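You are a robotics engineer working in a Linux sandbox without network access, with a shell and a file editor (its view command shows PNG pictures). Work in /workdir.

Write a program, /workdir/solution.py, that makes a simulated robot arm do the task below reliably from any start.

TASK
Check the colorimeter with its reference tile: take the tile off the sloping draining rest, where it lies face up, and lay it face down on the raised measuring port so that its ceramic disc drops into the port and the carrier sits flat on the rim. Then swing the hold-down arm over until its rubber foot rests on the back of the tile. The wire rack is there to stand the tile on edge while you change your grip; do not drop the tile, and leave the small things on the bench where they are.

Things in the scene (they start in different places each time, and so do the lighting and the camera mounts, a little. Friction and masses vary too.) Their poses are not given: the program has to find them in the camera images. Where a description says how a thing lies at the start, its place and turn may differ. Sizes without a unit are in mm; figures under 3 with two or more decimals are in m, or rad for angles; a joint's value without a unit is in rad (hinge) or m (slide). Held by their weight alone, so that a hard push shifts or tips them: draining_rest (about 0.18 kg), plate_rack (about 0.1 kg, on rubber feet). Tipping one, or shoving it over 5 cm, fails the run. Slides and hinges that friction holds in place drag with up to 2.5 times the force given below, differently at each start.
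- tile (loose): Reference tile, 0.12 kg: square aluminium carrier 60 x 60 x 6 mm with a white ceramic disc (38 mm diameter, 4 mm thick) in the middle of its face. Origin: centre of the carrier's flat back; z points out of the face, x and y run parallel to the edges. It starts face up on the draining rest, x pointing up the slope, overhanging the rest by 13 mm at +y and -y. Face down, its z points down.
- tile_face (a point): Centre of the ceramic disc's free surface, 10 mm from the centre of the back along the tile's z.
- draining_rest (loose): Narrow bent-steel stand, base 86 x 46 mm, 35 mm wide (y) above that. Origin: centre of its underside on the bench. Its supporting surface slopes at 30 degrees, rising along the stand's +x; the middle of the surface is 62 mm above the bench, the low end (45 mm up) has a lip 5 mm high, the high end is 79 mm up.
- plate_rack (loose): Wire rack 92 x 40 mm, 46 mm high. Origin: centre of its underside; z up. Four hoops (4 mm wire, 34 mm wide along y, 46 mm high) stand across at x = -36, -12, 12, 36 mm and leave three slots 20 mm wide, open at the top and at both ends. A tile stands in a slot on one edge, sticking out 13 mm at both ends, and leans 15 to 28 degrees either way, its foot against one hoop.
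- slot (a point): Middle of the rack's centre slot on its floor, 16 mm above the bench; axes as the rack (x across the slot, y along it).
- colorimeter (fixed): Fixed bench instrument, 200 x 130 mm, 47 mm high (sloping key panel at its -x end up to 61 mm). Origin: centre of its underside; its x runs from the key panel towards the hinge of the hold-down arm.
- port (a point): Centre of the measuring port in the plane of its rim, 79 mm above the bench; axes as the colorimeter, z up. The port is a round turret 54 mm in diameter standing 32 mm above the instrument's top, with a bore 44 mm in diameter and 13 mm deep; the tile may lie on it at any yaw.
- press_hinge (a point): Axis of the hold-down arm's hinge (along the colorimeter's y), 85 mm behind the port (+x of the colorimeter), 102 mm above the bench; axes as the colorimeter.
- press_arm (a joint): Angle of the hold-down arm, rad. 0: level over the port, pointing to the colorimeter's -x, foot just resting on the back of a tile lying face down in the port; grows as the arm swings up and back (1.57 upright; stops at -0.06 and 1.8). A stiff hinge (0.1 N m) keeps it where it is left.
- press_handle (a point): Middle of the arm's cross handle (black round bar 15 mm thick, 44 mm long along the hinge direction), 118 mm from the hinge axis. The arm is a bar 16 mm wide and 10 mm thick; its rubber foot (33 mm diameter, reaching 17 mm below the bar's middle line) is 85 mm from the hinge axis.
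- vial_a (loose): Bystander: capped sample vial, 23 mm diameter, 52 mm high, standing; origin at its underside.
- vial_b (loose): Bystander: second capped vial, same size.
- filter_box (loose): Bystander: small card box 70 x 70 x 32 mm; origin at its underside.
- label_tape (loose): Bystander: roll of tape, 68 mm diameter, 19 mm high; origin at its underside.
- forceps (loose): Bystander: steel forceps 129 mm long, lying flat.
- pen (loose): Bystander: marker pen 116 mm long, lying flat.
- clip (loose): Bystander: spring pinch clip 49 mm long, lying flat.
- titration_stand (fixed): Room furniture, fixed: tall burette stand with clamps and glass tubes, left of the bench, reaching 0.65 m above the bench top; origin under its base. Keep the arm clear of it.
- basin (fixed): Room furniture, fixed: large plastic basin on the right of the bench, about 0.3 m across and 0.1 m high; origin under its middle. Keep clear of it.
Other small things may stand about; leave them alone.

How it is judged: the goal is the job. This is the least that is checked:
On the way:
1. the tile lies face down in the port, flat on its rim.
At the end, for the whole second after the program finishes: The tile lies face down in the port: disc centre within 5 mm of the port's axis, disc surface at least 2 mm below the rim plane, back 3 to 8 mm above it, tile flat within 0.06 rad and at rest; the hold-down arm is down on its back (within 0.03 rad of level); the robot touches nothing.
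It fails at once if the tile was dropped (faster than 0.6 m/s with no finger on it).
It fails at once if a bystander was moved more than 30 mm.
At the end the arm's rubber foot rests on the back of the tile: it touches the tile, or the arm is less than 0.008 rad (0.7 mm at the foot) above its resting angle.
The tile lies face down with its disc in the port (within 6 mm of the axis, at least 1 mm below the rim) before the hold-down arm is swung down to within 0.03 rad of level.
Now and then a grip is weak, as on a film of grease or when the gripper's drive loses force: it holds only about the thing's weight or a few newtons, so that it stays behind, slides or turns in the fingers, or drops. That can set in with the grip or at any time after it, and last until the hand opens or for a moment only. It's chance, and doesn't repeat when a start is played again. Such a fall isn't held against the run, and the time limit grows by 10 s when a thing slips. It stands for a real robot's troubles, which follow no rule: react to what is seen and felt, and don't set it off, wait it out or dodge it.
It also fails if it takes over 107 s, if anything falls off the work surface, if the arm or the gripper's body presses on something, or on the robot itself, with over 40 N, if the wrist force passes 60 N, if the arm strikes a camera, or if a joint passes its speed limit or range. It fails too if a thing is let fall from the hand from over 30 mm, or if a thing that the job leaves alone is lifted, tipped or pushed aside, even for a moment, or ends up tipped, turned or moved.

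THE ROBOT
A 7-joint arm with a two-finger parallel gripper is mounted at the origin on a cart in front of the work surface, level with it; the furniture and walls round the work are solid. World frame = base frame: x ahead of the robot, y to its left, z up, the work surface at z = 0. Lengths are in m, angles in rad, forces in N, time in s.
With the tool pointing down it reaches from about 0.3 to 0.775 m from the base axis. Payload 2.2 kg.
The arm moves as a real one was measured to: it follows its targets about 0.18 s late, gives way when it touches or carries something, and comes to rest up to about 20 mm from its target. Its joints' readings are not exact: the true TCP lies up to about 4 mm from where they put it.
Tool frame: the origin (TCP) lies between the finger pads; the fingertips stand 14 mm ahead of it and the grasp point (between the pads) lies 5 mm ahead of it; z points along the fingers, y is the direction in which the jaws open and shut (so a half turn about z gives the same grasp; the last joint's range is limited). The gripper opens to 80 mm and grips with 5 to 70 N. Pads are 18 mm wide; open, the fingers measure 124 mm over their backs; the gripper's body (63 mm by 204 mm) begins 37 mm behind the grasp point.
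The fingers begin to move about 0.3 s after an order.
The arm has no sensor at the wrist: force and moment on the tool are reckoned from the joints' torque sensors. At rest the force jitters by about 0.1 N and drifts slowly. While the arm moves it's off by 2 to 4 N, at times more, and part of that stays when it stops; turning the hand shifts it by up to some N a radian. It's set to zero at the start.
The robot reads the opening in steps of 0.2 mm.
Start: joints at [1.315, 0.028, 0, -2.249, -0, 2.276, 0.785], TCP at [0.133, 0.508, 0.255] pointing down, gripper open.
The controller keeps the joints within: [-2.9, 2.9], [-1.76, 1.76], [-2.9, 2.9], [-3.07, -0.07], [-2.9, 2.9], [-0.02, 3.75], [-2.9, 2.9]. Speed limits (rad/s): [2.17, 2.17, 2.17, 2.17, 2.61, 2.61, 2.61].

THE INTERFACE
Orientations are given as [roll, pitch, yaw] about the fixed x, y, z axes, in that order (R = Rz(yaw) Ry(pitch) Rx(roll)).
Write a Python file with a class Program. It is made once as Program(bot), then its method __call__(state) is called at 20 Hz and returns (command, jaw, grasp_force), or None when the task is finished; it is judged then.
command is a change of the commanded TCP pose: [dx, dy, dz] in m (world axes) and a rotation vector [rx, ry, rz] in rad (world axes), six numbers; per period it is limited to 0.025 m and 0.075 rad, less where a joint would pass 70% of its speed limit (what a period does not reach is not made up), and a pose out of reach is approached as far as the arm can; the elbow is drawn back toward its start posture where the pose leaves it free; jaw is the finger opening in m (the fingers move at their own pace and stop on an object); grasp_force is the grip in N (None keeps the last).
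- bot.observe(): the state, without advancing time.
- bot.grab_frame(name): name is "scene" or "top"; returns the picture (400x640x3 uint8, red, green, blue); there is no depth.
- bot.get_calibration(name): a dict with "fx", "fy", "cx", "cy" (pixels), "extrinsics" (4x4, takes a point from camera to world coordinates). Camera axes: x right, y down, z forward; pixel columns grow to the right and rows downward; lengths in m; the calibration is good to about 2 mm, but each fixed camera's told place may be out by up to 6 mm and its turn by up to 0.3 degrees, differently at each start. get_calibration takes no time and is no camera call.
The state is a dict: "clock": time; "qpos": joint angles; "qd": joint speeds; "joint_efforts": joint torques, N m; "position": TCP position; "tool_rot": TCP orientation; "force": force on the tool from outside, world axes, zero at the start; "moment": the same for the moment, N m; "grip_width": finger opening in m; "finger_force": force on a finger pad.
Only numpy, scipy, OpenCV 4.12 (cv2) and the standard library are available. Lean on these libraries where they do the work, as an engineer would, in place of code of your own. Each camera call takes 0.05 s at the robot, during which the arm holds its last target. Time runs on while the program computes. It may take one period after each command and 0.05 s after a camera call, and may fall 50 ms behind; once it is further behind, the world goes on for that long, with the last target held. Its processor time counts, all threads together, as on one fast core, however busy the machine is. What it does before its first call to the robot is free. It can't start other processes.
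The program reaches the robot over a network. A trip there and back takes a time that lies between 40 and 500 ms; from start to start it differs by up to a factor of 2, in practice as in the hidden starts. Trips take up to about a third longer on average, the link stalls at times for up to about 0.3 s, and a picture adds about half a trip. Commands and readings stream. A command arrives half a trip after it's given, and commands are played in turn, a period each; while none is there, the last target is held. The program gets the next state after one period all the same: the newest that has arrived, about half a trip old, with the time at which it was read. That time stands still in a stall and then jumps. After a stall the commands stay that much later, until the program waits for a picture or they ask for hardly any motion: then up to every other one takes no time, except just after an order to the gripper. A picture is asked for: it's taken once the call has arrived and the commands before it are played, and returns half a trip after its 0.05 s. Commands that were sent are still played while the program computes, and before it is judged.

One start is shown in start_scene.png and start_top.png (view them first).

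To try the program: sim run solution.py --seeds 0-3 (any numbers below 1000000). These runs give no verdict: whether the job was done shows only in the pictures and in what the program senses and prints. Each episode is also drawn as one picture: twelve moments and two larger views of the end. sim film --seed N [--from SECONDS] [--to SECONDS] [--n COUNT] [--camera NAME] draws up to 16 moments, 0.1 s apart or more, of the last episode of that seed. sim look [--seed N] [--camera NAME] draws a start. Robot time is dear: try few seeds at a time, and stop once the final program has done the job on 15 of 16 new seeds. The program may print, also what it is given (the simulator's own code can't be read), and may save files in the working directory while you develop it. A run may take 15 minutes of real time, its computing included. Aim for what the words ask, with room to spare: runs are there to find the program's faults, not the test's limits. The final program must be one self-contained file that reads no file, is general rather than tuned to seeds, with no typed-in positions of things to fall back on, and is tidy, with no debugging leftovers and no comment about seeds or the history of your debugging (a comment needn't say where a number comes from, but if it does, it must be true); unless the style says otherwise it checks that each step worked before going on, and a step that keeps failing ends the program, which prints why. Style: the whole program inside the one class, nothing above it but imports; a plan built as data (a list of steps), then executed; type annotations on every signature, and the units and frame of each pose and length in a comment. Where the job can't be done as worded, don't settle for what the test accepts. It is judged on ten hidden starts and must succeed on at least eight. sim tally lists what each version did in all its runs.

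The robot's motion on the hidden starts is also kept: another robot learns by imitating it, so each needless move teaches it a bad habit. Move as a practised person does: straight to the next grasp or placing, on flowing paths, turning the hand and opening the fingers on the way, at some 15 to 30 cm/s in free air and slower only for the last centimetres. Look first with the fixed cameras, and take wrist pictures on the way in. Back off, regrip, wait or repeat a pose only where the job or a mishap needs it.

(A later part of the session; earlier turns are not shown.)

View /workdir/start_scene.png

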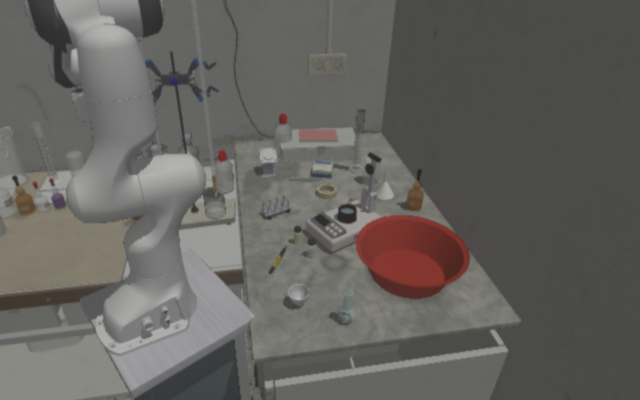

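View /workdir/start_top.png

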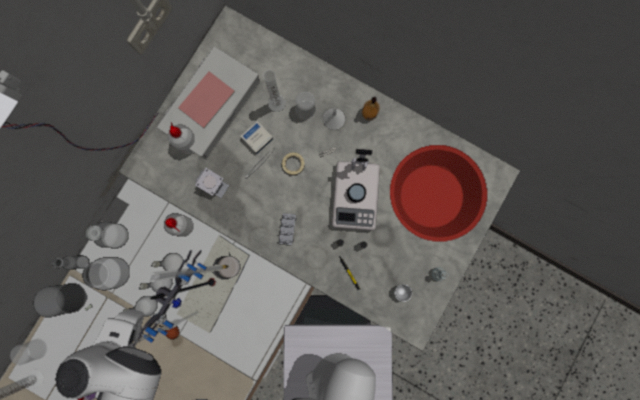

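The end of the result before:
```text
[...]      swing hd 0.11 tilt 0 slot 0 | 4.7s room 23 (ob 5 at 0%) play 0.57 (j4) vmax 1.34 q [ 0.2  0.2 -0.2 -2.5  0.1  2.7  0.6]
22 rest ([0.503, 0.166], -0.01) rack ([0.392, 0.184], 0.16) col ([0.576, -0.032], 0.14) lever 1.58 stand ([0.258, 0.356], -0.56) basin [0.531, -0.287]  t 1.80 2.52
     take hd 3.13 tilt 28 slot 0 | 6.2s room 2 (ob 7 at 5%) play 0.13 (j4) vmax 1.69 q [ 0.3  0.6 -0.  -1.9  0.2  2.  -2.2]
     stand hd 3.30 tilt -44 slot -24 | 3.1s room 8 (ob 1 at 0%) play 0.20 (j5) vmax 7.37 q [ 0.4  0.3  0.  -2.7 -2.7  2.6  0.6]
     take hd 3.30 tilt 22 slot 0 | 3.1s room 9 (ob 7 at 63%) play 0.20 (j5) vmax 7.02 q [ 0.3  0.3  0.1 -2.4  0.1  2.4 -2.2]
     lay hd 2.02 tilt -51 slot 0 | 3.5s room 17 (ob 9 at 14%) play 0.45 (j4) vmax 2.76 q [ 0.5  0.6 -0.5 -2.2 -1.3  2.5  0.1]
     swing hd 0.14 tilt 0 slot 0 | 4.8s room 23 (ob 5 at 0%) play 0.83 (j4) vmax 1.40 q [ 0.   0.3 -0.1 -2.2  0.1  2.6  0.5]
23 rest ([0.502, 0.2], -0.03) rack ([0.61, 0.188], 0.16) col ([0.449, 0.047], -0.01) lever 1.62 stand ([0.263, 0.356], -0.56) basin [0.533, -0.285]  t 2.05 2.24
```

```bash
cd /workdir; cat > ed.py <<'E'
import re
def edit(*pairs,fn='/workdir/solution.py'):
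    s=open(fn).read()
    for a,b in zip(pairs[::2],pairs[1::2]):
        assert s.count(a)==1,(s.count(a),a)
        s=s.replace(a,b)
    open(fn,'w').write(s)
def method(name,new,fn='/workdir/solution.py'):
    s=open(fn).read()
    m=re.search(r'(    @staticmethod\n)?    def %s\(.*?(?=\n\n    (def |@|# ---)|\Z)'%name,s,re.S); assert m,name
    s=s[:m.start()]+new.strip('\n')+s[m.end():] if new.strip() else s[:m.start()]+s[m.end()+2:]
    open(fn,'w').write(s.rstrip('\n')+'\n')
E
python3 - <<'E'
import sys; sys.path.insert(0,'/workdir')
from ed import *
edit('''        slot: float = 0.0  # middle of the slot along the rack's x, m
''','''        slot: float = 0.0  # middle of the slot along the rack's x, m
        wide: bool = False  # whether the way there gives the burette stand a wide berth
''','LEAN_RELEASE, LEAN_REST = 0.21, 0.30','LEAN_RELEASE, LEAN_REST = 0.18, 0.30')
method('_ways','''
    def _ways(self, step: Step, stage: Stage) -> tuple:
        """The way to the step's place, the way on from there into contact, and the stage after."""
        approach, final, after = {"take": self._ways_take, "stand": self._ways_stand,
                                  "lay": self._ways_lay, "swing": self._ways_swing}[step.action](step, stage)
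        detour = self._detour(stage.leave[-1][0] if stage.leave else stage.hand, approach[0][0])
        return stage.leave + detour * step.wide + approach, final, after

    def _detour(self, start: np.ndarray, end: np.ndarray) -> list:
        """Way between two poses on which the wrist passes the burette stand well to its right."""
        limit = np.arctan2(self.stand[1, 3], self.stand[0, 3]) - 0.62  # bearing from the base, rad
        way = []
        for share in (0.15, 0.85):
            pose = start + share * (end - start)
            excess = np.arctan2(pose[1], pose[0]) - limit
            if excess > 0.03:
                point = self._upright([0, 0, 0], -excess)[:3, :3] @ pose[:3]
                way.append((np.r_[point[:2], max(point[2], self.CRUISE), pose[3:]], self.FAST))
        return way
''')
s=open('/workdir/solution.py').read().replace('self._move(self.stage.leave + approach','self._move(approach');open('/workdir/solution.py','w').write(s)
method('_options','''
    def _options(self, action: str, stage: Stage) -> list:
        """The ways in which an action might be done from a stage."""
        start = stage.leave[-1][0] if stage.leave else stage.hand

        def headings(base: float, spacing: float, swing: float) -> np.ndarray:
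            """Headings (rad) so far from the hand's at most, within the last joint's range."""
            turns = base + spacing * (np.round((start[3] - base) / spacing) + np.arange(-11, 12))
            return turns[(abs(turns - start[3]) < swing) & (abs(turns - 1.0) < 3.3)]

        if action == "take":
            flat = abs(np.sin(stage.tile[4])) < 0.2
            tilts = np.radians([-48, -43, -38, -33, -27, -20, 0, 20, 27, 33, 38, 43, 48])
            return [self.Step(action, heading, tilt)
                    for heading in headings(stage.tile[3], np.pi / 2 if flat else np.pi, 1.8)
                    for tilt in tilts
                    if self._useful_grip(self._turned(stage.tile, heading)[4], tilt)]
        if action == "stand":
            return [self.Step(action, heading, slot=slot) for slot in (-0.024, 0.0, 0.024)
                    for heading in headings(self._yaw(self.rack), np.pi, 4.4)]
        yaw = self._yaw(self.colorimeter)
        if action == "lay":
            # The hand keeps to the side of the port away from the hold-down arm.
            return [self.Step(action, heading) for heading in headings(yaw, np.pi / 10, 3.3)
                    if abs(stage.hold[2]) < 1.0 and np.sin(stage.hold[2]) * np.cos(heading - yaw) < 0.05]
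        return [self.Step(action, heading) for heading in headings(yaw, np.pi, 3.2)]
''')
method('_heading_ahead','')
method('_extend','''
    def _extend(self, routes: list, action: str) -> list:
        """Adds one action to each route in every possible way and keeps the workable, best first.

        A route is (cost, steps, stage, joint angles).
        """
        trials = [(route, step) for route in routes for step in self._options(action, route[2])]
        grown, close = self._rehearse(trials)
        grown += self._rehearse([(route, step._replace(wide=True)) for route, step in close])[0]
        best: dict = {}
        for route in sorted(grown, key=lambda route: route[0]):
            best.setdefault((route[1][-1][:4], tuple(route[2].tile.round(3))), route)
        return list(best.values())

    def _rehearse(self, trials: list) -> tuple:
        """Follows the arm through each (route, step) in thought, four periods at a time.

        Returns the workable longer routes, and the trials that came close to the burette stand.
        """
        if not trials:
            return [], []
        ways = [self._ways(step, route[2]) for route, step in trials]
        paths = [self._timed(route[2].hand, approach + final)[::-4][::-1]
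                 for (route, _), (approach, final, _) in zip(trials, ways)]
        length = max(len(path) for path in paths) + 3
        goals = self._frame(np.stack([path[np.minimum(np.arange(length), len(path) - 1)]
                                      for path in paths], 1))
        track = [np.array([route[3] for route, _ in trials])]
        for goal in goals:
            track.append(self._follow(track[-1], goal, periods=4))
        hops, track = abs(np.diff(track, axis=0)), np.array(track[1:])
        frames = self._frames(track)
        miss = np.linalg.norm(frames[..., 7, :3, 3] - goals[..., :3, 3], axis=-1).max(0)
        play = np.minimum(track - self.LOW, self.HIGH - track)
        gaps, wanted = self._clearance(frames, with_lever=trials[0][1].action != "swing")
        # Getting clear of the last place is the same for every option, so it is not weighed.
        for index, (route, _) in enumerate(trials):
            if route[2].leave:
                common = len(self._timed(route[2].hand, route[2].leave)) // 4 - 2
                gaps[:common, index], play[:common, index] = 1, 1
        gaps, play = gaps.min(0), play.min(0)
        costs = (8 * (np.clip(1 - gaps / wanted, 0, None) ** 2).sum(1)
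                 + 6 * (np.clip(1 - play / 0.25, 0, None) ** 2).sum(1)
                 + 0.4 * hops.sum((0, 2))
                 + 3 * np.clip(hops / (4 * self.JOINT_STEP) - 1.3, 0, None).max((0, 2)))
        workable = (miss < 0.012) & (play.min(1) > 0.02) & (gaps.min(1) > -0.015)
        grown = [(route[0] + cost + self._dislike(step, after), route[1] + [step], after, joints)
                 for (route, step), (_, _, after), cost, joints, good
                 in zip(trials, ways, costs, track[-1], workable) if good]
        return grown, [trial for trial, gap in zip(trials, gaps[:, 0]) if gap < 0.02]
''')
method('_clearance','''
    def _clearance(self, frames: np.ndarray, with_lever: bool) -> tuple:
        """Gap (m) between the robot and each obstacle, the stand first, and the gap wanted."""
        hinge = self.colorimeter @ self._upright([self.HINGE_BACK, 0, self.HINGE_HEIGHT], pitch=self.lever)
        # Each obstacle: the gap wanted (m) and its blocks. A block: frame; middle and half sizes
        # in that frame (mm); radius added round about (mm).
        obstacles = [
            (0.03, [(self.stand, (0, 14, 400), (112, 3, 43), 4), (self.stand, (0, 3, 400), (72, 10, 56), 4),
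                    (self.stand, (64, -2, 325), (0, 0, 325), 8), (self.stand, (-64, -2, 325), (0, 0, 325), 8)]),
            (0.025, [(np.eye(4), (0, 0, -1000), (2000, 2000, 1020), 0)]),
            (0.02, [(self.basin, (0, 0, 50), (0, 0, 50), 150)]),
            (0.012, [(self.rest @ self._tile_on_rest(), (2, 0, -13), (34, 18, 10), 0),
                     (self.rest, (0, 0, 25), (28, 18, 25), 0)]),
            (0.012, [(self.rack, (0, 0, 23), (38, 17, 23), 0)]),
            (0.015, [(self.colorimeter, (0, 0, 24), (100, 65, 24), 0),
                     (self.colorimeter, (-72, 0, 30), (25, 58, 31), 0),
                     (self.colorimeter, (0, 0, 40), (0, 0, 39), 27)]),
            (0.025, [(self.colorimeter, (85, 0, 55), (12, 24, 58), 0), (hinge, (-40, 0, 0), (40, 8, 5), 0),
                     (hinge, (-96, 0, -5), (30, 22, 13), 0)])][:7 if with_lever else 6]
        middles, radii = self._placed_balls(frames)
        points = middles.reshape(-1, 3).T.astype(np.float32)

        def gap(frame: np.ndarray, middle: tuple, half: tuple, radius: float) -> np.ndarray:
            centre = frame[:3, 3] @ frame[:3, :3] + np.divide(middle, 1000)
            local = np.float32(frame[:3, :3].T) @ points - np.float32(centre)[:, None]
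            x, y, z = np.maximum(abs(local) - np.float32(half)[:, None] / 1000, 0)
            beside = np.maximum(np.sqrt(x * x + y * y) - radius / 1000, 0)
            return (np.sqrt(beside * beside + z * z).reshape(middles.shape[:-1]) - radii).min(-1)

        return (np.stack([np.min([gap(*block) for block in blocks], 0) for _, blocks in obstacles], -1),
                np.array([wanted for wanted, _ in obstacles]))
''')
method('_plan','''
    def _plan(self) -> list:
        """The list of steps that does the rest of the job with the most room and least motion."""
        routes = [(0.0, [], self.stage._replace(hand=self.aim), self.joints)]
        if not self._seated(self.stage.tile):
            held = routes if self.stage.hold is not None else self._extend(routes, "take")
            routes = self._extend(held, "lay")
            if not routes:
                standing = self._extend(held[:8], "stand")
                routes = self._extend(self._extend(standing[:6], "take")[:10], "lay")
        routes = self._extend(routes[:8], "swing")
        if not routes:
            raise self.Failure("there is no way to do the job within reach and clear of things")
        return routes[0][1]
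''')
edit("best.setdefault((route[1][-1][:4], tuple(route[2].tile.round(3))), route)",
"""hold = route[2].hold
            best.setdefault((route[1][-1][:2], tuple(route[2].tile.round(3)),
                             None if hold is None else round(hold[2], 2)), route)""")
edit("st.leave+a+b","a+b","room=P._clearance(P._frames(Q),step.action!='swing');","room=P._clearance(P._frames(Q),step.action!='swing')[0];room[:40*(step is plan[0])]=1;rs=room[:,0].min();","| %.1fs","w%d | stand %.0f | %.1fs","step.slot*1e3,","step.slot*1e3,step.wide,rs*1e3,",
"o='%d rest %s rack %s col %s lever %.2f stand %s basin %s  t %.2f %.2f\\n'%(s,f(P.rest),f(P.rack),f(P.colorimeter),P.lever,f(P.stand),f(P.basin)[0],t1-t,t2-t1)","o='%d rest %s rack %s col %s t %.2f %.2f\\n'%(s,f(P.rest),f(P.rack),f(P.colorimeter),t1-t,t2-t1)","        o+=","        if step.action!='swing' or abs(np.diff(Q,axis=0)).max()>.12: o+=",fn='/workdir/off.py')
E
export OMP_NUM_THREADS=1 OPENBLAS_NUM_THREADS=1; python3 off.py 'range(24)'
python3 - <<'E'
import sys; sys.path.insert(0,'/workdir')
from off import *
for s in (4,6,8):
    P=solution.Program(Bot(load(s)));P._survey();T=np.linalg.inv(P.stand)
    print([(T@[*p,1])[:3].round(3).tolist() for p in [(.27,.391,0),(.32,.333,0),(.364,.325,.44),(.254,.363,.4),(.203,.396,.45),(.31,.332,.45)]])
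E
```

```text
0 rest ([0.55, 0.284], 0.2) rack ([0.409, 0.191], 0.21) col ([0.591, 0.035], 0.02) t 1.94 0.89
     take hd 0.20 tilt -20 slot 0 w1 | stand 29 | 4.8s room 17 (ob 3 at 98%) play 0.14 (j4) vmax 1.36 q [ 0.5  0.8 -0.  -1.6  0.1  2.   1. ]
     stand hd 3.35 tilt 50 slot 24 w1 | stand 30 | 4.7s room 16 (ob 5 at 98%) play 0.73 (j7) vmax 1.61 q [ 0.2  0.8  0.2 -1.7  0.   1.6 -2.2]
     take hd 3.35 tilt -20 slot 0 w1 | stand 45 | 3.2s room 17 (ob 5 at 0%) play 0.38 (j6) vmax 3.02 q [ 0.8  0.4 -0.4 -2.6 -0.5  3.4 -1.6]
     lay hd 0.34 tilt 53 slot 0 w0 | stand 43 | 4.6s room 15 (ob 6 at 53%) play 0.31 (j5) vmax 2.12 q [ 0.2  0.5 -0.2 -2.2  2.6  2.6 -2. ]
1 rest ([0.517, 0.375], 0.47) rack ([0.452, 0.137], 0.81) col ([0.559, -0.061], -0.07) t 1.88 0.77
     take hd 0.47 tilt -33 slot 0 w1 | stand -13 | 5.2s room -13 (ob 0 at 82%) play 0.14 (j4) vmax 1.82 q [ 0.6  1.   0.  -1.1  0.1  1.6  0.9]
     stand hd 0.81 tilt 37 slot 24 w1 | stand -12 | 3.6s room -12 (ob 0 at 0%) play 0.09 (j6) vmax 3.35 q [-0.8  0.9  1.  -2.6  0.3  3.7 -0.5]
     take hd 0.81 tilt -27 slot 0 w0 | stand 27 | 3.0s room 25 (ob 4 at 0%) play 0.10 (j6) vmax 2.49 q [ 0.4  0.5 -0.  -2.1 -0.2  2.2  0.5]
     lay hd -0.69 tilt 46 slot 0 w0 | stand 32 | 3.5s room 21 (ob 5 at 98%) play 0.22 (j6) vmax 1.86 q [ 0.9  0.8 -0.8 -2.4  0.4  3.5  1.5]
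2 rest ([0.519, 0.3], 0.37) rack ([0.508, 0.186], -0.49) col ([0.551, 0.041], 0.08) t 2.20 0.94
     take hd 0.37 tilt -38 slot 0 w1 | stand 27 | 4.9s room 9 (ob 3 at 98%) play 0.15 (j4) vmax 1.89 q [ 0.5  0.9 -0.  -1.3  0.1  1.6  0.9]
     stand hd -0.49 tilt 32 slot 24 w0 | stand 19 | 3.1s room 9 (ob 3 at 98%) play 0.57 (j6) vmax 1.79 q [ 1.2  0.7 -0.8 -2.4 -0.4  3.2  2.3]
     take hd -0.49 tilt -20 slot 0 w0 | stand 45 | 2.8s room 11 (ob 3 at 0%) play 0.57 (j6) vmax 1.66 q [ 0.2  0.6  0.  -2.   0.3  2.3  1.3]
     lay hd 0.71 tilt 53 slot 0 w0 | stand 76 | 3.5s room 19 (ob 5 at 0%) play 0.08 (j6) vmax 2.01 q [-0.9  0.9  0.6 -2.4 -0.9  3.7  0.4]
3 rest ([0.549, 0.254], 0.41) rack ([0.492, 0.07], -0.15) col ([0.59, -0.046], 0.2) t 1.91 0.81
     take hd 0.41 tilt -38 slot 0 w0 | stand 29 | 4.7s room 9 (ob 3 at 98%) play 0.13 (j4) vmax 2.39 q [ 0.5  1.  -0.  -1.2  0.   1.5  0.8]
     stand hd -0.15 tilt 32 slot 0 w0 | stand 51 | 3.1s room 9 (ob 3 at 0%) play 0.10 (j6) vmax 1.66 q [ 0.7  0.6 -0.5 -2.6  0.   3.6  1.3]
     take hd -0.15 tilt -33 slot 0 w0 | stand 114 | 3.0s room 11 (ob 5 at 98%) play 0.11 (j6) vmax 1.33 q [ 0.1  0.6 -0.  -1.9  0.2  2.   0.9]
     lay hd -0.43 tilt 40 slot 0 w0 | stand 115 | 3.5s room 11 (ob 5 at 0%) play 0.19 (j6) vmax 1.62 q [ 0.6  0.7 -0.6 -2.4  0.   3.6  1.4]
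     swing hd 0.20 tilt 0 slot 0 w0 | stand 118 | 3.9s room 20 (ob 2 at 0%) play 0.20 (j6) vmax 2.44 q [-0.1  0.4 -0.  -2.2  0.   2.6  0.5]
4 rest ([0.631, 0.271], -0.23) rack ([0.53, 0.17], -0.33) col ([0.53, 0.005], -0.01) t 1.92 0.63
     take hd -0.23 tilt -27 slot 0 w0 | stand 44 | 4.9s room 14 (ob 3 at 98%) play 0.13 (j4) vmax 2.18 q [ 0.3  1.   0.  -1.1  0.2  1.7  1.3]
     stand hd -0.33 tilt 43 slot 0 w1 | stand 10 | 3.1s room 10 (ob 0 at 96%) play 0.28 (j6) vmax 2.18 q [ 1.4  1.  -1.  -2.4 -0.2  3.5  2.2]
     take hd -0.33 tilt -20 slot 0 w0 | stand 11 | 3.0s room 11 (ob 0 at 0%) play 0.28 (j6) vmax 1.73 q [ 0.3  0.6  0.  -1.9  0.2  2.2  1.2]
     lay hd 1.25 tilt 53 slot 0 w0 | stand 80 | 3.5s room 16 (ob 6 at 56%) play 0.56 (j4) vmax 3.28 q [-1.3  1.   1.1 -2.3  0.3  2.8 -1.2]
5 rest ([0.492, 0.337], 0.28) rack ([0.475, 0.209], 0.31) col ([0.464, 0.036], 0.16) t 1.96 0.98
     take hd 0.28 tilt -43 slot 0 w0 | stand 0 | 4.7s room 0 (ob 0 at 62%) play 0.13 (j4) vmax 2.38 q [ 0.5  1.   0.  -1.2  0.2  1.5  1. ]
     stand hd 3.45 tilt 27 slot -24 w1 | stand 14 | 4.8s room 8 (ob 3 at 0%) play 0.55 (j4) vmax 1.65 q [ 0.2  0.6  0.2 -2.  -0.1  2.1 -2.2]
     take hd 3.45 tilt -27 slot 0 w0 | stand 13 | 2.8s room 13 (ob 0 at 30%) play 0.20 (j6) vmax 2.71 q [ 0.7  0.5 -0.3 -2.6 -0.2  3.5 -2. ]
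     lay hd 0.79 tilt 46 slot 0 w0 | stand 34 | 4.2s room -12 (ob 6 at 54%) play 0.20 (j6) vmax 1.63 q [ 0.2  0.3 -0.2 -2.5  2.   2.5 -1.9]
6 rest ([0.502, 0.362], 0.04) rack ([0.459, 0.197], -0.2) col ([0.608, 0.069], 0.14) t 2.03 0.91
     take hd 0.04 tilt -43 slot 0 w1 | stand 39 | 5.1s room 8 (ob 3 at 99%) play 0.14 (j4) vmax 2.07 q [ 0.4  1.   0.1 -1.2  0.2  1.5  1.2]
     stand hd -0.20 tilt 27 slot 24 w1 | stand 39 | 3.6s room 8 (ob 3 at 0%) play 0.41 (j6) vmax 1.90 q [ 1.2  0.6 -0.8 -2.5 -0.4  3.3  2. ]
     take hd -0.20 tilt -33 slot 0 w0 | stand 28 | 2.9s room 13 (ob 5 at 98%) play 0.41 (j6) vmax 2.18 q [ 0.2  0.6  0.1 -1.9  0.3  2.   1.1]
     lay hd -0.18 tilt 40 slot 0 w0 | stand 76 | 3.5s room 13 (ob 5 at 0%) play 0.19 (j6) vmax 1.54 q [ 0.7  0.7 -0.6 -2.3 -0.1  3.6  1.4]
7 rest ([0.474, 0.236], 0.42) rack ([0.493, 0.158], 0.47) col ([0.555, 0.02], 0.06) t 2.07 0.95
     take hd 0.42 tilt -48 slot 0 w0 | stand 23 | 4.7s room 7 (ob 3 at 98%) play 0.13 (j4) vmax 1.79 q [ 0.5  0.9 -0.  -1.5  0.1  1.5  0.8]
     stand hd 0.47 tilt 22 slot -24 w1 | stand 33 | 3.2s room 7 (ob 3 at 0%) play 0.33 (j6) vmax 1.23 q [ 0.   0.5  0.3 -2.6  0.1  3.4  0.4]
     take hd 0.47 tilt -27 slot 0 w0 | stand 51 | 2.7s room 17 (ob 3 at 98%) play 0.34 (j6) vmax 1.36 q [ 0.3  0.5  0.  -2.  -0.1  2.1  0.7]
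     lay hd -0.57 tilt 46 slot 0 w0 | stand 34 | 3.5s room 17 (ob 3 at 0%) play 0.25 (j6) vmax 2.48 q [ 1.2  0.9 -0.9 -2.5  0.2  3.5  1.8]
8 rest ([0.602, 0.301], 0.66) rack ([0.442, 0.143], -0.18) col ([0.514, -0.008], 0.01) t 1.89 0.57
     take hd 0.66 tilt -27 slot 0 w1 | stand 28 | 5.0s room 14 (ob 3 at 99%) play 0.14 (j4) vmax 1.74 q [ 0.5  1.1 -0.1 -1.1 -0.   1.6  0.6]
     stand hd 2.96 tilt 43 slot -24 w1 | stand 27 | 3.9s room 3 (ob 5 at 98%) play 0.40 (j4) vmax 1.76 q [ 0.   0.6  0.2 -2.   0.2  1.9 -2.1]
     take hd 2.96 tilt -20 slot 0 w0 | stand 57 | 3.0s room 5 (ob 5 at 0%) play 0.37 (j4) vmax 3.40 q [ 0.4  0.4 -0.2 -2.5 -1.7  3.1 -0.3]
     lay hd 0.32 tilt 53 slot 0 w0 | stand 86 | 4.2s room 1 (ob 6 at 50%) play 0.32 (j5) vmax 2.29 q [-0.   0.3 -0.  -2.4  2.6  2.5 -2.1]
9 rest ([0.485, 0.185], 0.77) rack ([0.606, 0.193], 0.26) col ([0.463, -0.024], 0.14) t 2.19 0.88
     take hd 0.77 tilt -33 slot 0 w1 | stand 13 | 4.5s room 11 (ob 3 at 98%) play 0.15 (j4) vmax 1.30 q [ 0.6  0.6 -0.1 -1.9 -0.1  1.9  0.5]
     stand hd 0.26 tilt 37 slot 0 w0 | stand 18 | 3.1s room 11 (ob 3 at 0%) play 0.19 (j6) vmax 1.14 q [ 0.3  0.7 -0.  -2.2  0.1  3.6  0.8]
     take hd 0.26 tilt -33 slot 0 w0 | stand 63 | 3.1s room 22 (ob 3 at 0%) play 0.19 (j6) vmax 1.64 q [ 0.3  1.  -0.  -1.2  0.   1.6  0.8]
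     lay hd 1.71 tilt 40 slot 0 w0 | stand 104 | 3.5s room -14 (ob 6 at 56%) play 0.52 (j4) vmax 2.83 q [-0.5  0.4  0.3 -2.3  0.7  2.3 -1.7]
10 rest ([0.599, 0.242], -0.1) rack ([0.445, 0.193], 0.86) col ([0.593, -0.031], 0.19) t 1.93 1.19
     take hd -0.10 tilt -33 slot 0 w0 | stand 50 | 4.7s room 11 (ob 3 at 98%) play 0.14 (j4) vmax 2.27 q [ 0.3  1.   0.  -1.2  0.2  1.6  1.1]
     stand hd 0.86 tilt 37 slot -24 w0 | stand 19 | 3.1s room 11 (ob 3 at 0%) play 0.04 (j6) vmax 4.14 q [-0.6  0.7  0.8 -2.7 -0.   3.7 -0.1]
     take hd 0.86 tilt -20 slot 0 w1 | stand 20 | 2.9s room 20 (ob 0 at 63%) play 0.04 (j6) vmax 1.51 q [ 0.1  0.4  0.4 -2.3 -0.4  2.3  0.7]
     lay hd 1.13 tilt 53 slot 0 w0 | stand 24 | 3.5s room 11 (ob 2 at 98%) play 0.59 (j4) vmax 2.17 q [-0.8  0.7  0.6 -2.1  1.1  2.5 -1.6]
11 rest ([0.45, 0.16], -0.46) rack ([0.568, 0.116], -0.12) col ([0.611, -0.026], 0.14) t 2.03 0.70
     take hd -0.46 tilt -38 slot 0 w0 | stand 69 | 4.5s room 9 (ob 3 at 98%) play 0.12 (j4) vmax 1.03 q [ 0.3  0.5 -0.1 -2.   0.5  2.   1.1]
     stand hd -0.12 tilt 32 slot 0 w0 | stand 78 | 3.1s room 9 (ob 3 at 0%) play 0.28 (j6) vmax 1.05 q [ 0.7  0.7 -0.5 -2.4 -0.1  3.5  1.4]
     take hd -0.12 tilt -33 slot 0 w0 | stand 96 | 3.0s room 15 (ob 5 at 90%) play 0.28 (j6) vmax 1.26 q [ 0.1  0.8  0.  -1.6  0.1  1.8  1. ]
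     lay hd -0.49 tilt 40 slot 0 w0 | stand 93 | 3.5s room 15 (ob 5 at 0%) play 0.29 (j6) vmax 1.68 q [ 0.8  0.8 -0.7 -2.3 -0.   3.5  1.6]
12 rest ([0.47, 0.216], 0.24) rack ([0.58, 0.206], -0.1) col ([0.593, -0.062], 0.02) t 1.97 0.91
     take hd 0.24 tilt -33 slot 0 w0 | stand 29 | 4.4s room 11 (ob 3 at 98%) play 0.14 (j4) vmax 1.50 q [ 0.5  0.6 -0.1 -1.8  0.1  1.9  0.9]
     stand hd -0.10 tilt 37 slot 24 w0 | stand 27 | 3.1s room 11 (ob 3 at 0%) play 0.34 (j6) vmax 1.03 q [ 1.   0.8 -0.6 -2.2 -0.   3.4  1.6]
     take hd -0.10 tilt -33 slot 0 w0 | stand 28 | 3.1s room 25 (ob 4 at 0%) play 0.34 (j6) vmax 1.39 q [ 0.2  1.   0.1 -1.2  0.2  1.7  1.1]
     lay hd -0.61 tilt 40 slot 0 w0 | stand 97 | 3.5s room 13 (ob 2 at 98%) play 0.31 (j6) vmax 1.79 q [ 0.8  0.8 -0.8 -2.4 -0.1  3.4  1.7]
13 rest ([0.645, 0.251], -0.29) rack ([0.563, 0.167], -0.33) col ([0.598, -0.069], 0.01) t 2.22 0.71
     take hd -0.29 tilt -27 slot 0 w0 | stand 53 | 4.9s room 14 (ob 3 at 98%) play 0.14 (j4) vmax 2.27 q [ 0.3  1.1  0.  -1.   0.2  1.7  1.3]
     stand hd -0.33 tilt 43 slot 0 w1 | stand 9 | 3.1s room 9 (ob 0 at 96%) play 0.30 (j6) vmax 1.89 q [ 1.3  1.  -0.9 -2.3 -0.2  3.4  2.1]
     take hd -0.33 tilt -27 slot 0 w0 | stand 10 | 3.2s room 10 (ob 0 at 0%) play 0.31 (j6) vmax 1.60 q [ 0.2  0.7  0.1 -1.7  0.2  2.   1.2]
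     lay hd -0.62 tilt 46 slot 0 w0 | stand 74 | 3.5s room 10 (ob 2 at 98%) play 0.22 (j6) vmax 1.86 q [ 0.9  0.9 -0.9 -2.3 -0.1  3.5  1.9]
     swing hd 0.01 tilt 0 slot 0 w0 | stand 76 | 4.1s room 12 (ob 2 at 0%) play 0.23 (j6) vmax 2.54 q [-0.1  0.4 -0.  -2.2  0.   2.5  0.6]
14 rest ([0.495, 0.192], 0.35) rack ([0.571, 0.109], 0.21) col ([0.597, -0.021], 0.04) t 1.98 0.79
     take hd 0.35 tilt -43 slot 0 w0 | stand 47 | 4.6s room 8 (ob 3 at 98%) play 0.14 (j4) vmax 1.67 q [ 0.4  0.8 -0.1 -1.6  0.1  1.6  0.8]
     stand hd 0.21 tilt 27 slot -24 w0 | stand 74 | 3.1s room 8 (ob 3 at 0%) play 0.30 (j6) vmax 1.21 q [ 0.1  0.5  0.1 -2.4  0.1  3.4  0.7]
     take hd 0.21 tilt -20 slot 0 w0 | stand 116 | 2.7s room 8 (ob 5 at 98%) play 0.31 (j6) vmax 1.40 q [ 0.2  0.6 -0.  -1.9  0.   2.2  0.8]
     lay hd -0.59 tilt 53 slot 0 w0 | stand 35 | 3.5s room 8 (ob 5 at 0%) play 0.17 (j6) vmax 1.77 q [ 1.   1.  -0.9 -2.3  0.4  3.6  1.6]
15 rest ([0.584, 0.209], -0.38) rack ([0.452, 0.142], 0.34) col ([0.503, -0.0], 0.17) t 1.90 0.64
     take hd -0.38 tilt -43 slot 0 w0 | stand 63 | 4.6s room 8 (ob 3 at 98%) play 0.14 (j4) vmax 2.18 q [ 0.2  1.   0.1 -1.2  0.3  1.6  1.3]
     stand hd 0.34 tilt 27 slot 24 w0 | stand 48 | 3.1s room 8 (ob 3 at 0%) play 0.18 (j6) vmax 1.38 q [ 0.3  0.5 -0.  -2.6 -0.1  3.6  0.8]
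     take hd 0.34 tilt -38 slot 0 w0 | stand 56 | 3.0s room 20 (ob 5 at 98%) play 0.19 (j6) vmax 1.42 q [ 0.3  0.7  0.  -1.8 -0.   1.8  0.8]
     lay hd -0.14 tilt 35 slot 0 w0 | stand 83 | 3.5s room 11 (ob 6 at 28%) play 0.05 (j6) vmax 1.39 q [ 0.3  0.5 -0.3 -2.7  0.   3.7  1. ]
     swing hd 0.17 tilt 0 slot 0 w0 | stand 153 | 3.9s room 28 (ob 5 at 0%) play 0.06 (j6) vmax 4.56 q [ 0.3  0.2 -0.3 -2.5  0.1  2.7  0.5]
16 rest ([0.517, 0.168], 0.2) rack ([0.405, 0.112], 0.58) col ([0.575, -0.022], 0.21) t 1.88 0.78
     take hd 0.20 tilt -48 slot 0 w0 | stand 58 | 4.7s room 7 (ob 3 at 98%) play 0.13 (j4) vmax 1.95 q [ 0.3  0.9 -0.  -1.4  0.1  1.5  0.8]
     stand hd 0.58 tilt 22 slot 24 w0 | stand 47 | 3.1s room 7 (ob 3 at 0%) play 0.26 (j6) vmax 1.51 q [-0.3  0.4  0.6 -2.7  0.3  3.5  0.1]
     take hd 0.58 tilt -43 slot 0 w0 | stand 47 | 3.0s room 26 (ob 4 at 98%) play 0.26 (j4) vmax 2.16 q [ 0.3  0.6  0.  -2.  -0.2  1.9  0.7]
     lay hd -0.11 tilt 30 slot 0 w0 | stand 51 | 3.5s room 22 (ob 2 at 98%) play 0.32 (j6) vmax 1.15 q [ 0.   0.5 -0.1 -2.4  0.1  3.4  0.8]
17 rest ([0.528, 0.297], 0.31) rack ([0.469, 0.159], 0.22) col ([0.574, -0.033], -0.13) t 2.00 0.90
     take hd 0.31 tilt -43 slot 0 w0 | stand 21 | 4.7s room 8 (ob 3 at 98%) play 0.06 (j4) vmax 2.92 q [ 0.5  1.1  0.  -1.1  0.1  1.4  0.9]
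     stand hd 0.22 tilt 27 slot 0 w1 | stand 43 | 3.3s room 8 (ob 3 at 0%) play 0.18 (j6) vmax 1.39 q [ 0.5  0.5 -0.2 -2.6 -0.   3.6  1. ]
     take hd 0.22 tilt -38 slot 0 w0 | stand 48 | 3.0s room 22 (ob 4 at 98%) play 0.19 (j6) vmax 1.40 q [ 0.3  0.7 -0.  -1.9  0.1  1.9  0.8]
     lay hd -0.44 tilt 35 slot 0 w0 | stand 88 | 3.5s room 22 (ob 4 at 0%) play 0.29 (j6) vmax 1.64 q [ 0.6  0.6 -0.6 -2.4 -0.   3.5  1.4]
18 rest ([0.586, 0.3], 0.1) rack ([0.619, 0.163], 0.43) col ([0.582, -0.043], -0.13) t 2.09 0.71
     take hd 0.10 tilt -27 slot 0 w0 | stand 24 | 4.8s room 14 (ob 3 at 98%) play 0.14 (j4) vmax 2.04 q [ 0.4  1.   0.  -1.2  0.1  1.7  1.1]
     stand hd 0.43 tilt 43 slot 24 w0 | stand 49 | 3.1s room 14 (ob 3 at 0%) play 0.12 (j6) vmax 1.26 q [-0.   0.8  0.3 -2.1 -0.1  3.6  0.5]
     take hd 0.43 tilt -27 slot 0 w0 | stand 109 | 3.2s room 12 (ob 3 at 98%) play 0.11 (j6) vmax 1.59 q [ 0.3  1.  -0.  -1.1 -0.1  1.7  0.7]
     lay hd -0.76 tilt 46 slot 0 w0 | stand 41 | 3.5s room 12 (ob 3 at 0%) play 0.39 (j6) vmax 1.85 q [ 1.1  0.9 -0.9 -2.4  0.1  3.4  1.9]
19 rest ([0.519, 0.383], 0.46) rack ([0.519, 0.108], 0.04) col ([0.561, -0.04], 0.08) t 1.92 0.68
     take hd 0.46 tilt -33 slot 0 w1 | stand -10 | 5.2s room -10 (ob 0 at 94%) play 0.12 (j4) vmax 1.86 q [ 0.6  1.   0.  -1.1  0.1  1.6  0.9]
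     stand hd 3.18 tilt 37 slot 0 w1 | stand -10 | 4.5s room -10 (ob 0 at 0%) play 0.43 (j4) vmax 1.63 q [ 0.   0.8  0.2 -1.7 -0.   1.8 -2.2]
     take hd 3.18 tilt -27 slot 0 w0 | stand 104 | 3.0s room 15 (ob 5 at 98%) play 0.28 (j6) vmax 2.09 q [ 0.5  0.5 -0.3 -2.5 -0.2  3.5 -1.9]
     lay hd 1.34 tilt 46 slot 0 w0 | stand 110 | 3.5s room -16 (ob 6 at 55%) play 0.28 (j6) vmax 1.30 q [-0.3  0.5  0.1 -2.1  1.1  2.2 -1.7]
20 rest ([0.574, 0.21], 0.21) rack ([0.407, 0.162], 0.27) col ([0.538, -0.05], 0.15) t 2.16 0.58
     take hd 0.21 tilt -20 slot 0 w0 | stand 43 | 4.5s room 17 (ob 3 at 98%) play 0.13 (j4) vmax 1.50 q [ 0.4  0.7 -0.1 -1.6  0.1  2.   0.8]
     stand hd 3.42 tilt 50 slot 24 w0 | stand 33 | 4.7s room 17 (ob 3 at 0%) play 0.67 (j7) vmax 1.62 q [ 0.2  0.8  0.2 -1.8 -0.   1.6 -2.2]
     take hd 3.42 tilt -20 slot 0 w0 | stand 28 | 3.2s room 28 (ob 0 at 39%) play 0.33 (j4) vmax 2.33 q [ 0.6  0.4 -0.3 -2.7 -0.3  3.4 -2. ]
     lay hd 1.09 tilt 53 slot 0 w0 | stand 70 | 4.0s room -7 (ob 6 at 54%) play 0.34 (j6) vmax 1.06 q [-0.4  0.5  0.1 -2.2  1.4  2.2 -1.8]
21 rest ([0.47, 0.239], -0.29) rack ([0.595, 0.241], -0.12) col ([0.504, -0.013], 0.11) t 2.13 0.85
     take hd -0.29 tilt -43 slot 0 w0 | stand 48 | 4.6s room 8 (ob 3 at 98%) play 0.15 (j4) vmax 1.17 q [ 0.3  0.7  0.  -1.8  0.4  1.8  1.2]
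     stand hd -0.12 tilt 27 slot 0 w0 | stand 25 | 3.1s room 8 (ob 3 at 0%) play 0.60 (j6) vmax 0.91 q [ 0.8  0.7 -0.4 -2.1 -0.3  3.1  1.7]
     take hd -0.12 tilt -38 slot 0 w0 | stand 27 | 3.0s room 22 (ob 4 at 98%) play 0.14 (j4) vmax 1.79 q [ 0.2  1.1  0.1 -1.1  0.2  1.6  1.2]
     lay hd -0.21 tilt 35 slot 0 w0 | stand 106 | 3.5s room 2 (ob 6 at 43%) play 0.06 (j6) vmax 2.69 q [ 0.6  0.5 -0.6 -2.6 -0.1  3.7  1.3]
     swing hd 0.11 tilt 0 slot 0 w0 | stand 167 | 3.8s room 28 (ob 5 at 0%) play 0.07 (j6) vmax 2.80 q [ 0.3  0.2 -0.3 -2.5  0.1  2.7  0.5]
22 rest ([0.503, 0.166], -0.01) rack ([0.392, 0.184], 0.16) col ([0.576, -0.032], 0.14) t 1.79 0.90
     take hd -0.01 tilt -48 slot 0 w0 | stand 61 | 4.7s room 7 (ob 3 at 98%) play 0.13 (j4) vmax 1.66 q [ 0.3  0.8 -0.  -1.5  0.2  1.5  1. ]
     stand hd 0.16 tilt 22 slot 24 w0 | stand 21 | 3.1s room 7 (ob 3 at 0%) play 0.28 (j6) vmax 1.22 q [ 0.9  0.4 -0.5 -2.7 -0.2  3.5  1.4]
     take hd 0.16 tilt -48 slot 0 w1 | stand 38 | 3.1s room 14 (ob 3 at 98%) play 0.28 (j6) vmax 2.09 q [ 0.4  0.7 -0.  -1.9  0.2  1.7  0.9]
     lay hd -0.18 tilt 25 slot 0 w0 | stand 62 | 3.5s room 14 (ob 3 at 0%) play 0.47 (j6) vmax 1.11 q [ 0.1  0.5 -0.1 -2.4  0.   3.3  0.9]
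23 rest ([0.502, 0.2], -0.03) rack ([0.61, 0.188], 0.16) col ([0.449, 0.047], -0.01) t 2.01 0.65
     take hd -0.03 tilt -27 slot 0 w0 | stand 46 | 4.4s room 0 (ob 6 at 68%) play 0.14 (j4) vmax 1.44 q [ 0.4  0.6 -0.1 -1.9  0.2  2.   1. ]
     stand hd 0.16 tilt 43 slot 24 w0 | stand 52 | 3.1s room 14 (ob 3 at 0%) play 0.11 (j6) vmax 1.11 q [ 0.6  0.8 -0.3 -2.1  0.   3.6  1. ]
     take hd 0.16 tilt -20 slot 0 w0 | stand 67 | 3.0s room 8 (ob 6 at 11%) play 0.10 (j6) vmax 1.40 q [ 0.3  0.9  0.  -1.4  0.   1.9  0.9]
     lay hd 1.56 tilt 53 slot 0 w0 | stand 91 | 3.5s room -17 (ob 6 at 44%) play 0.59 (j4) vmax 3.17 q [-0.9  0.5  0.7 -2.4  0.9  2.3 -1.8]
[[-0.008, 0.034, 0.0], [0.065, 0.012, 0.0], [0.106, 0.029, 0.44], [-0.007, 0.002, 0.4], [-0.068, 0.003, 0.45], [0.057, 0.006, 0.45]]
[[-0.01, 0.033, 0.0], [0.063, 0.009, 0.0], [0.105, 0.025, 0.44], [-0.009, 0.001, 0.4], [-0.069, 0.002, 0.45], [0.055, 0.003, 0.45]]
[[-0.013, 0.033, 0.0], [0.06, 0.01, 0.0], [0.102, 0.027, 0.44], [-0.012, 0.001, 0.4], [-0.072, 0.002, 0.45], [0.052, 0.004, 0.45]]
```

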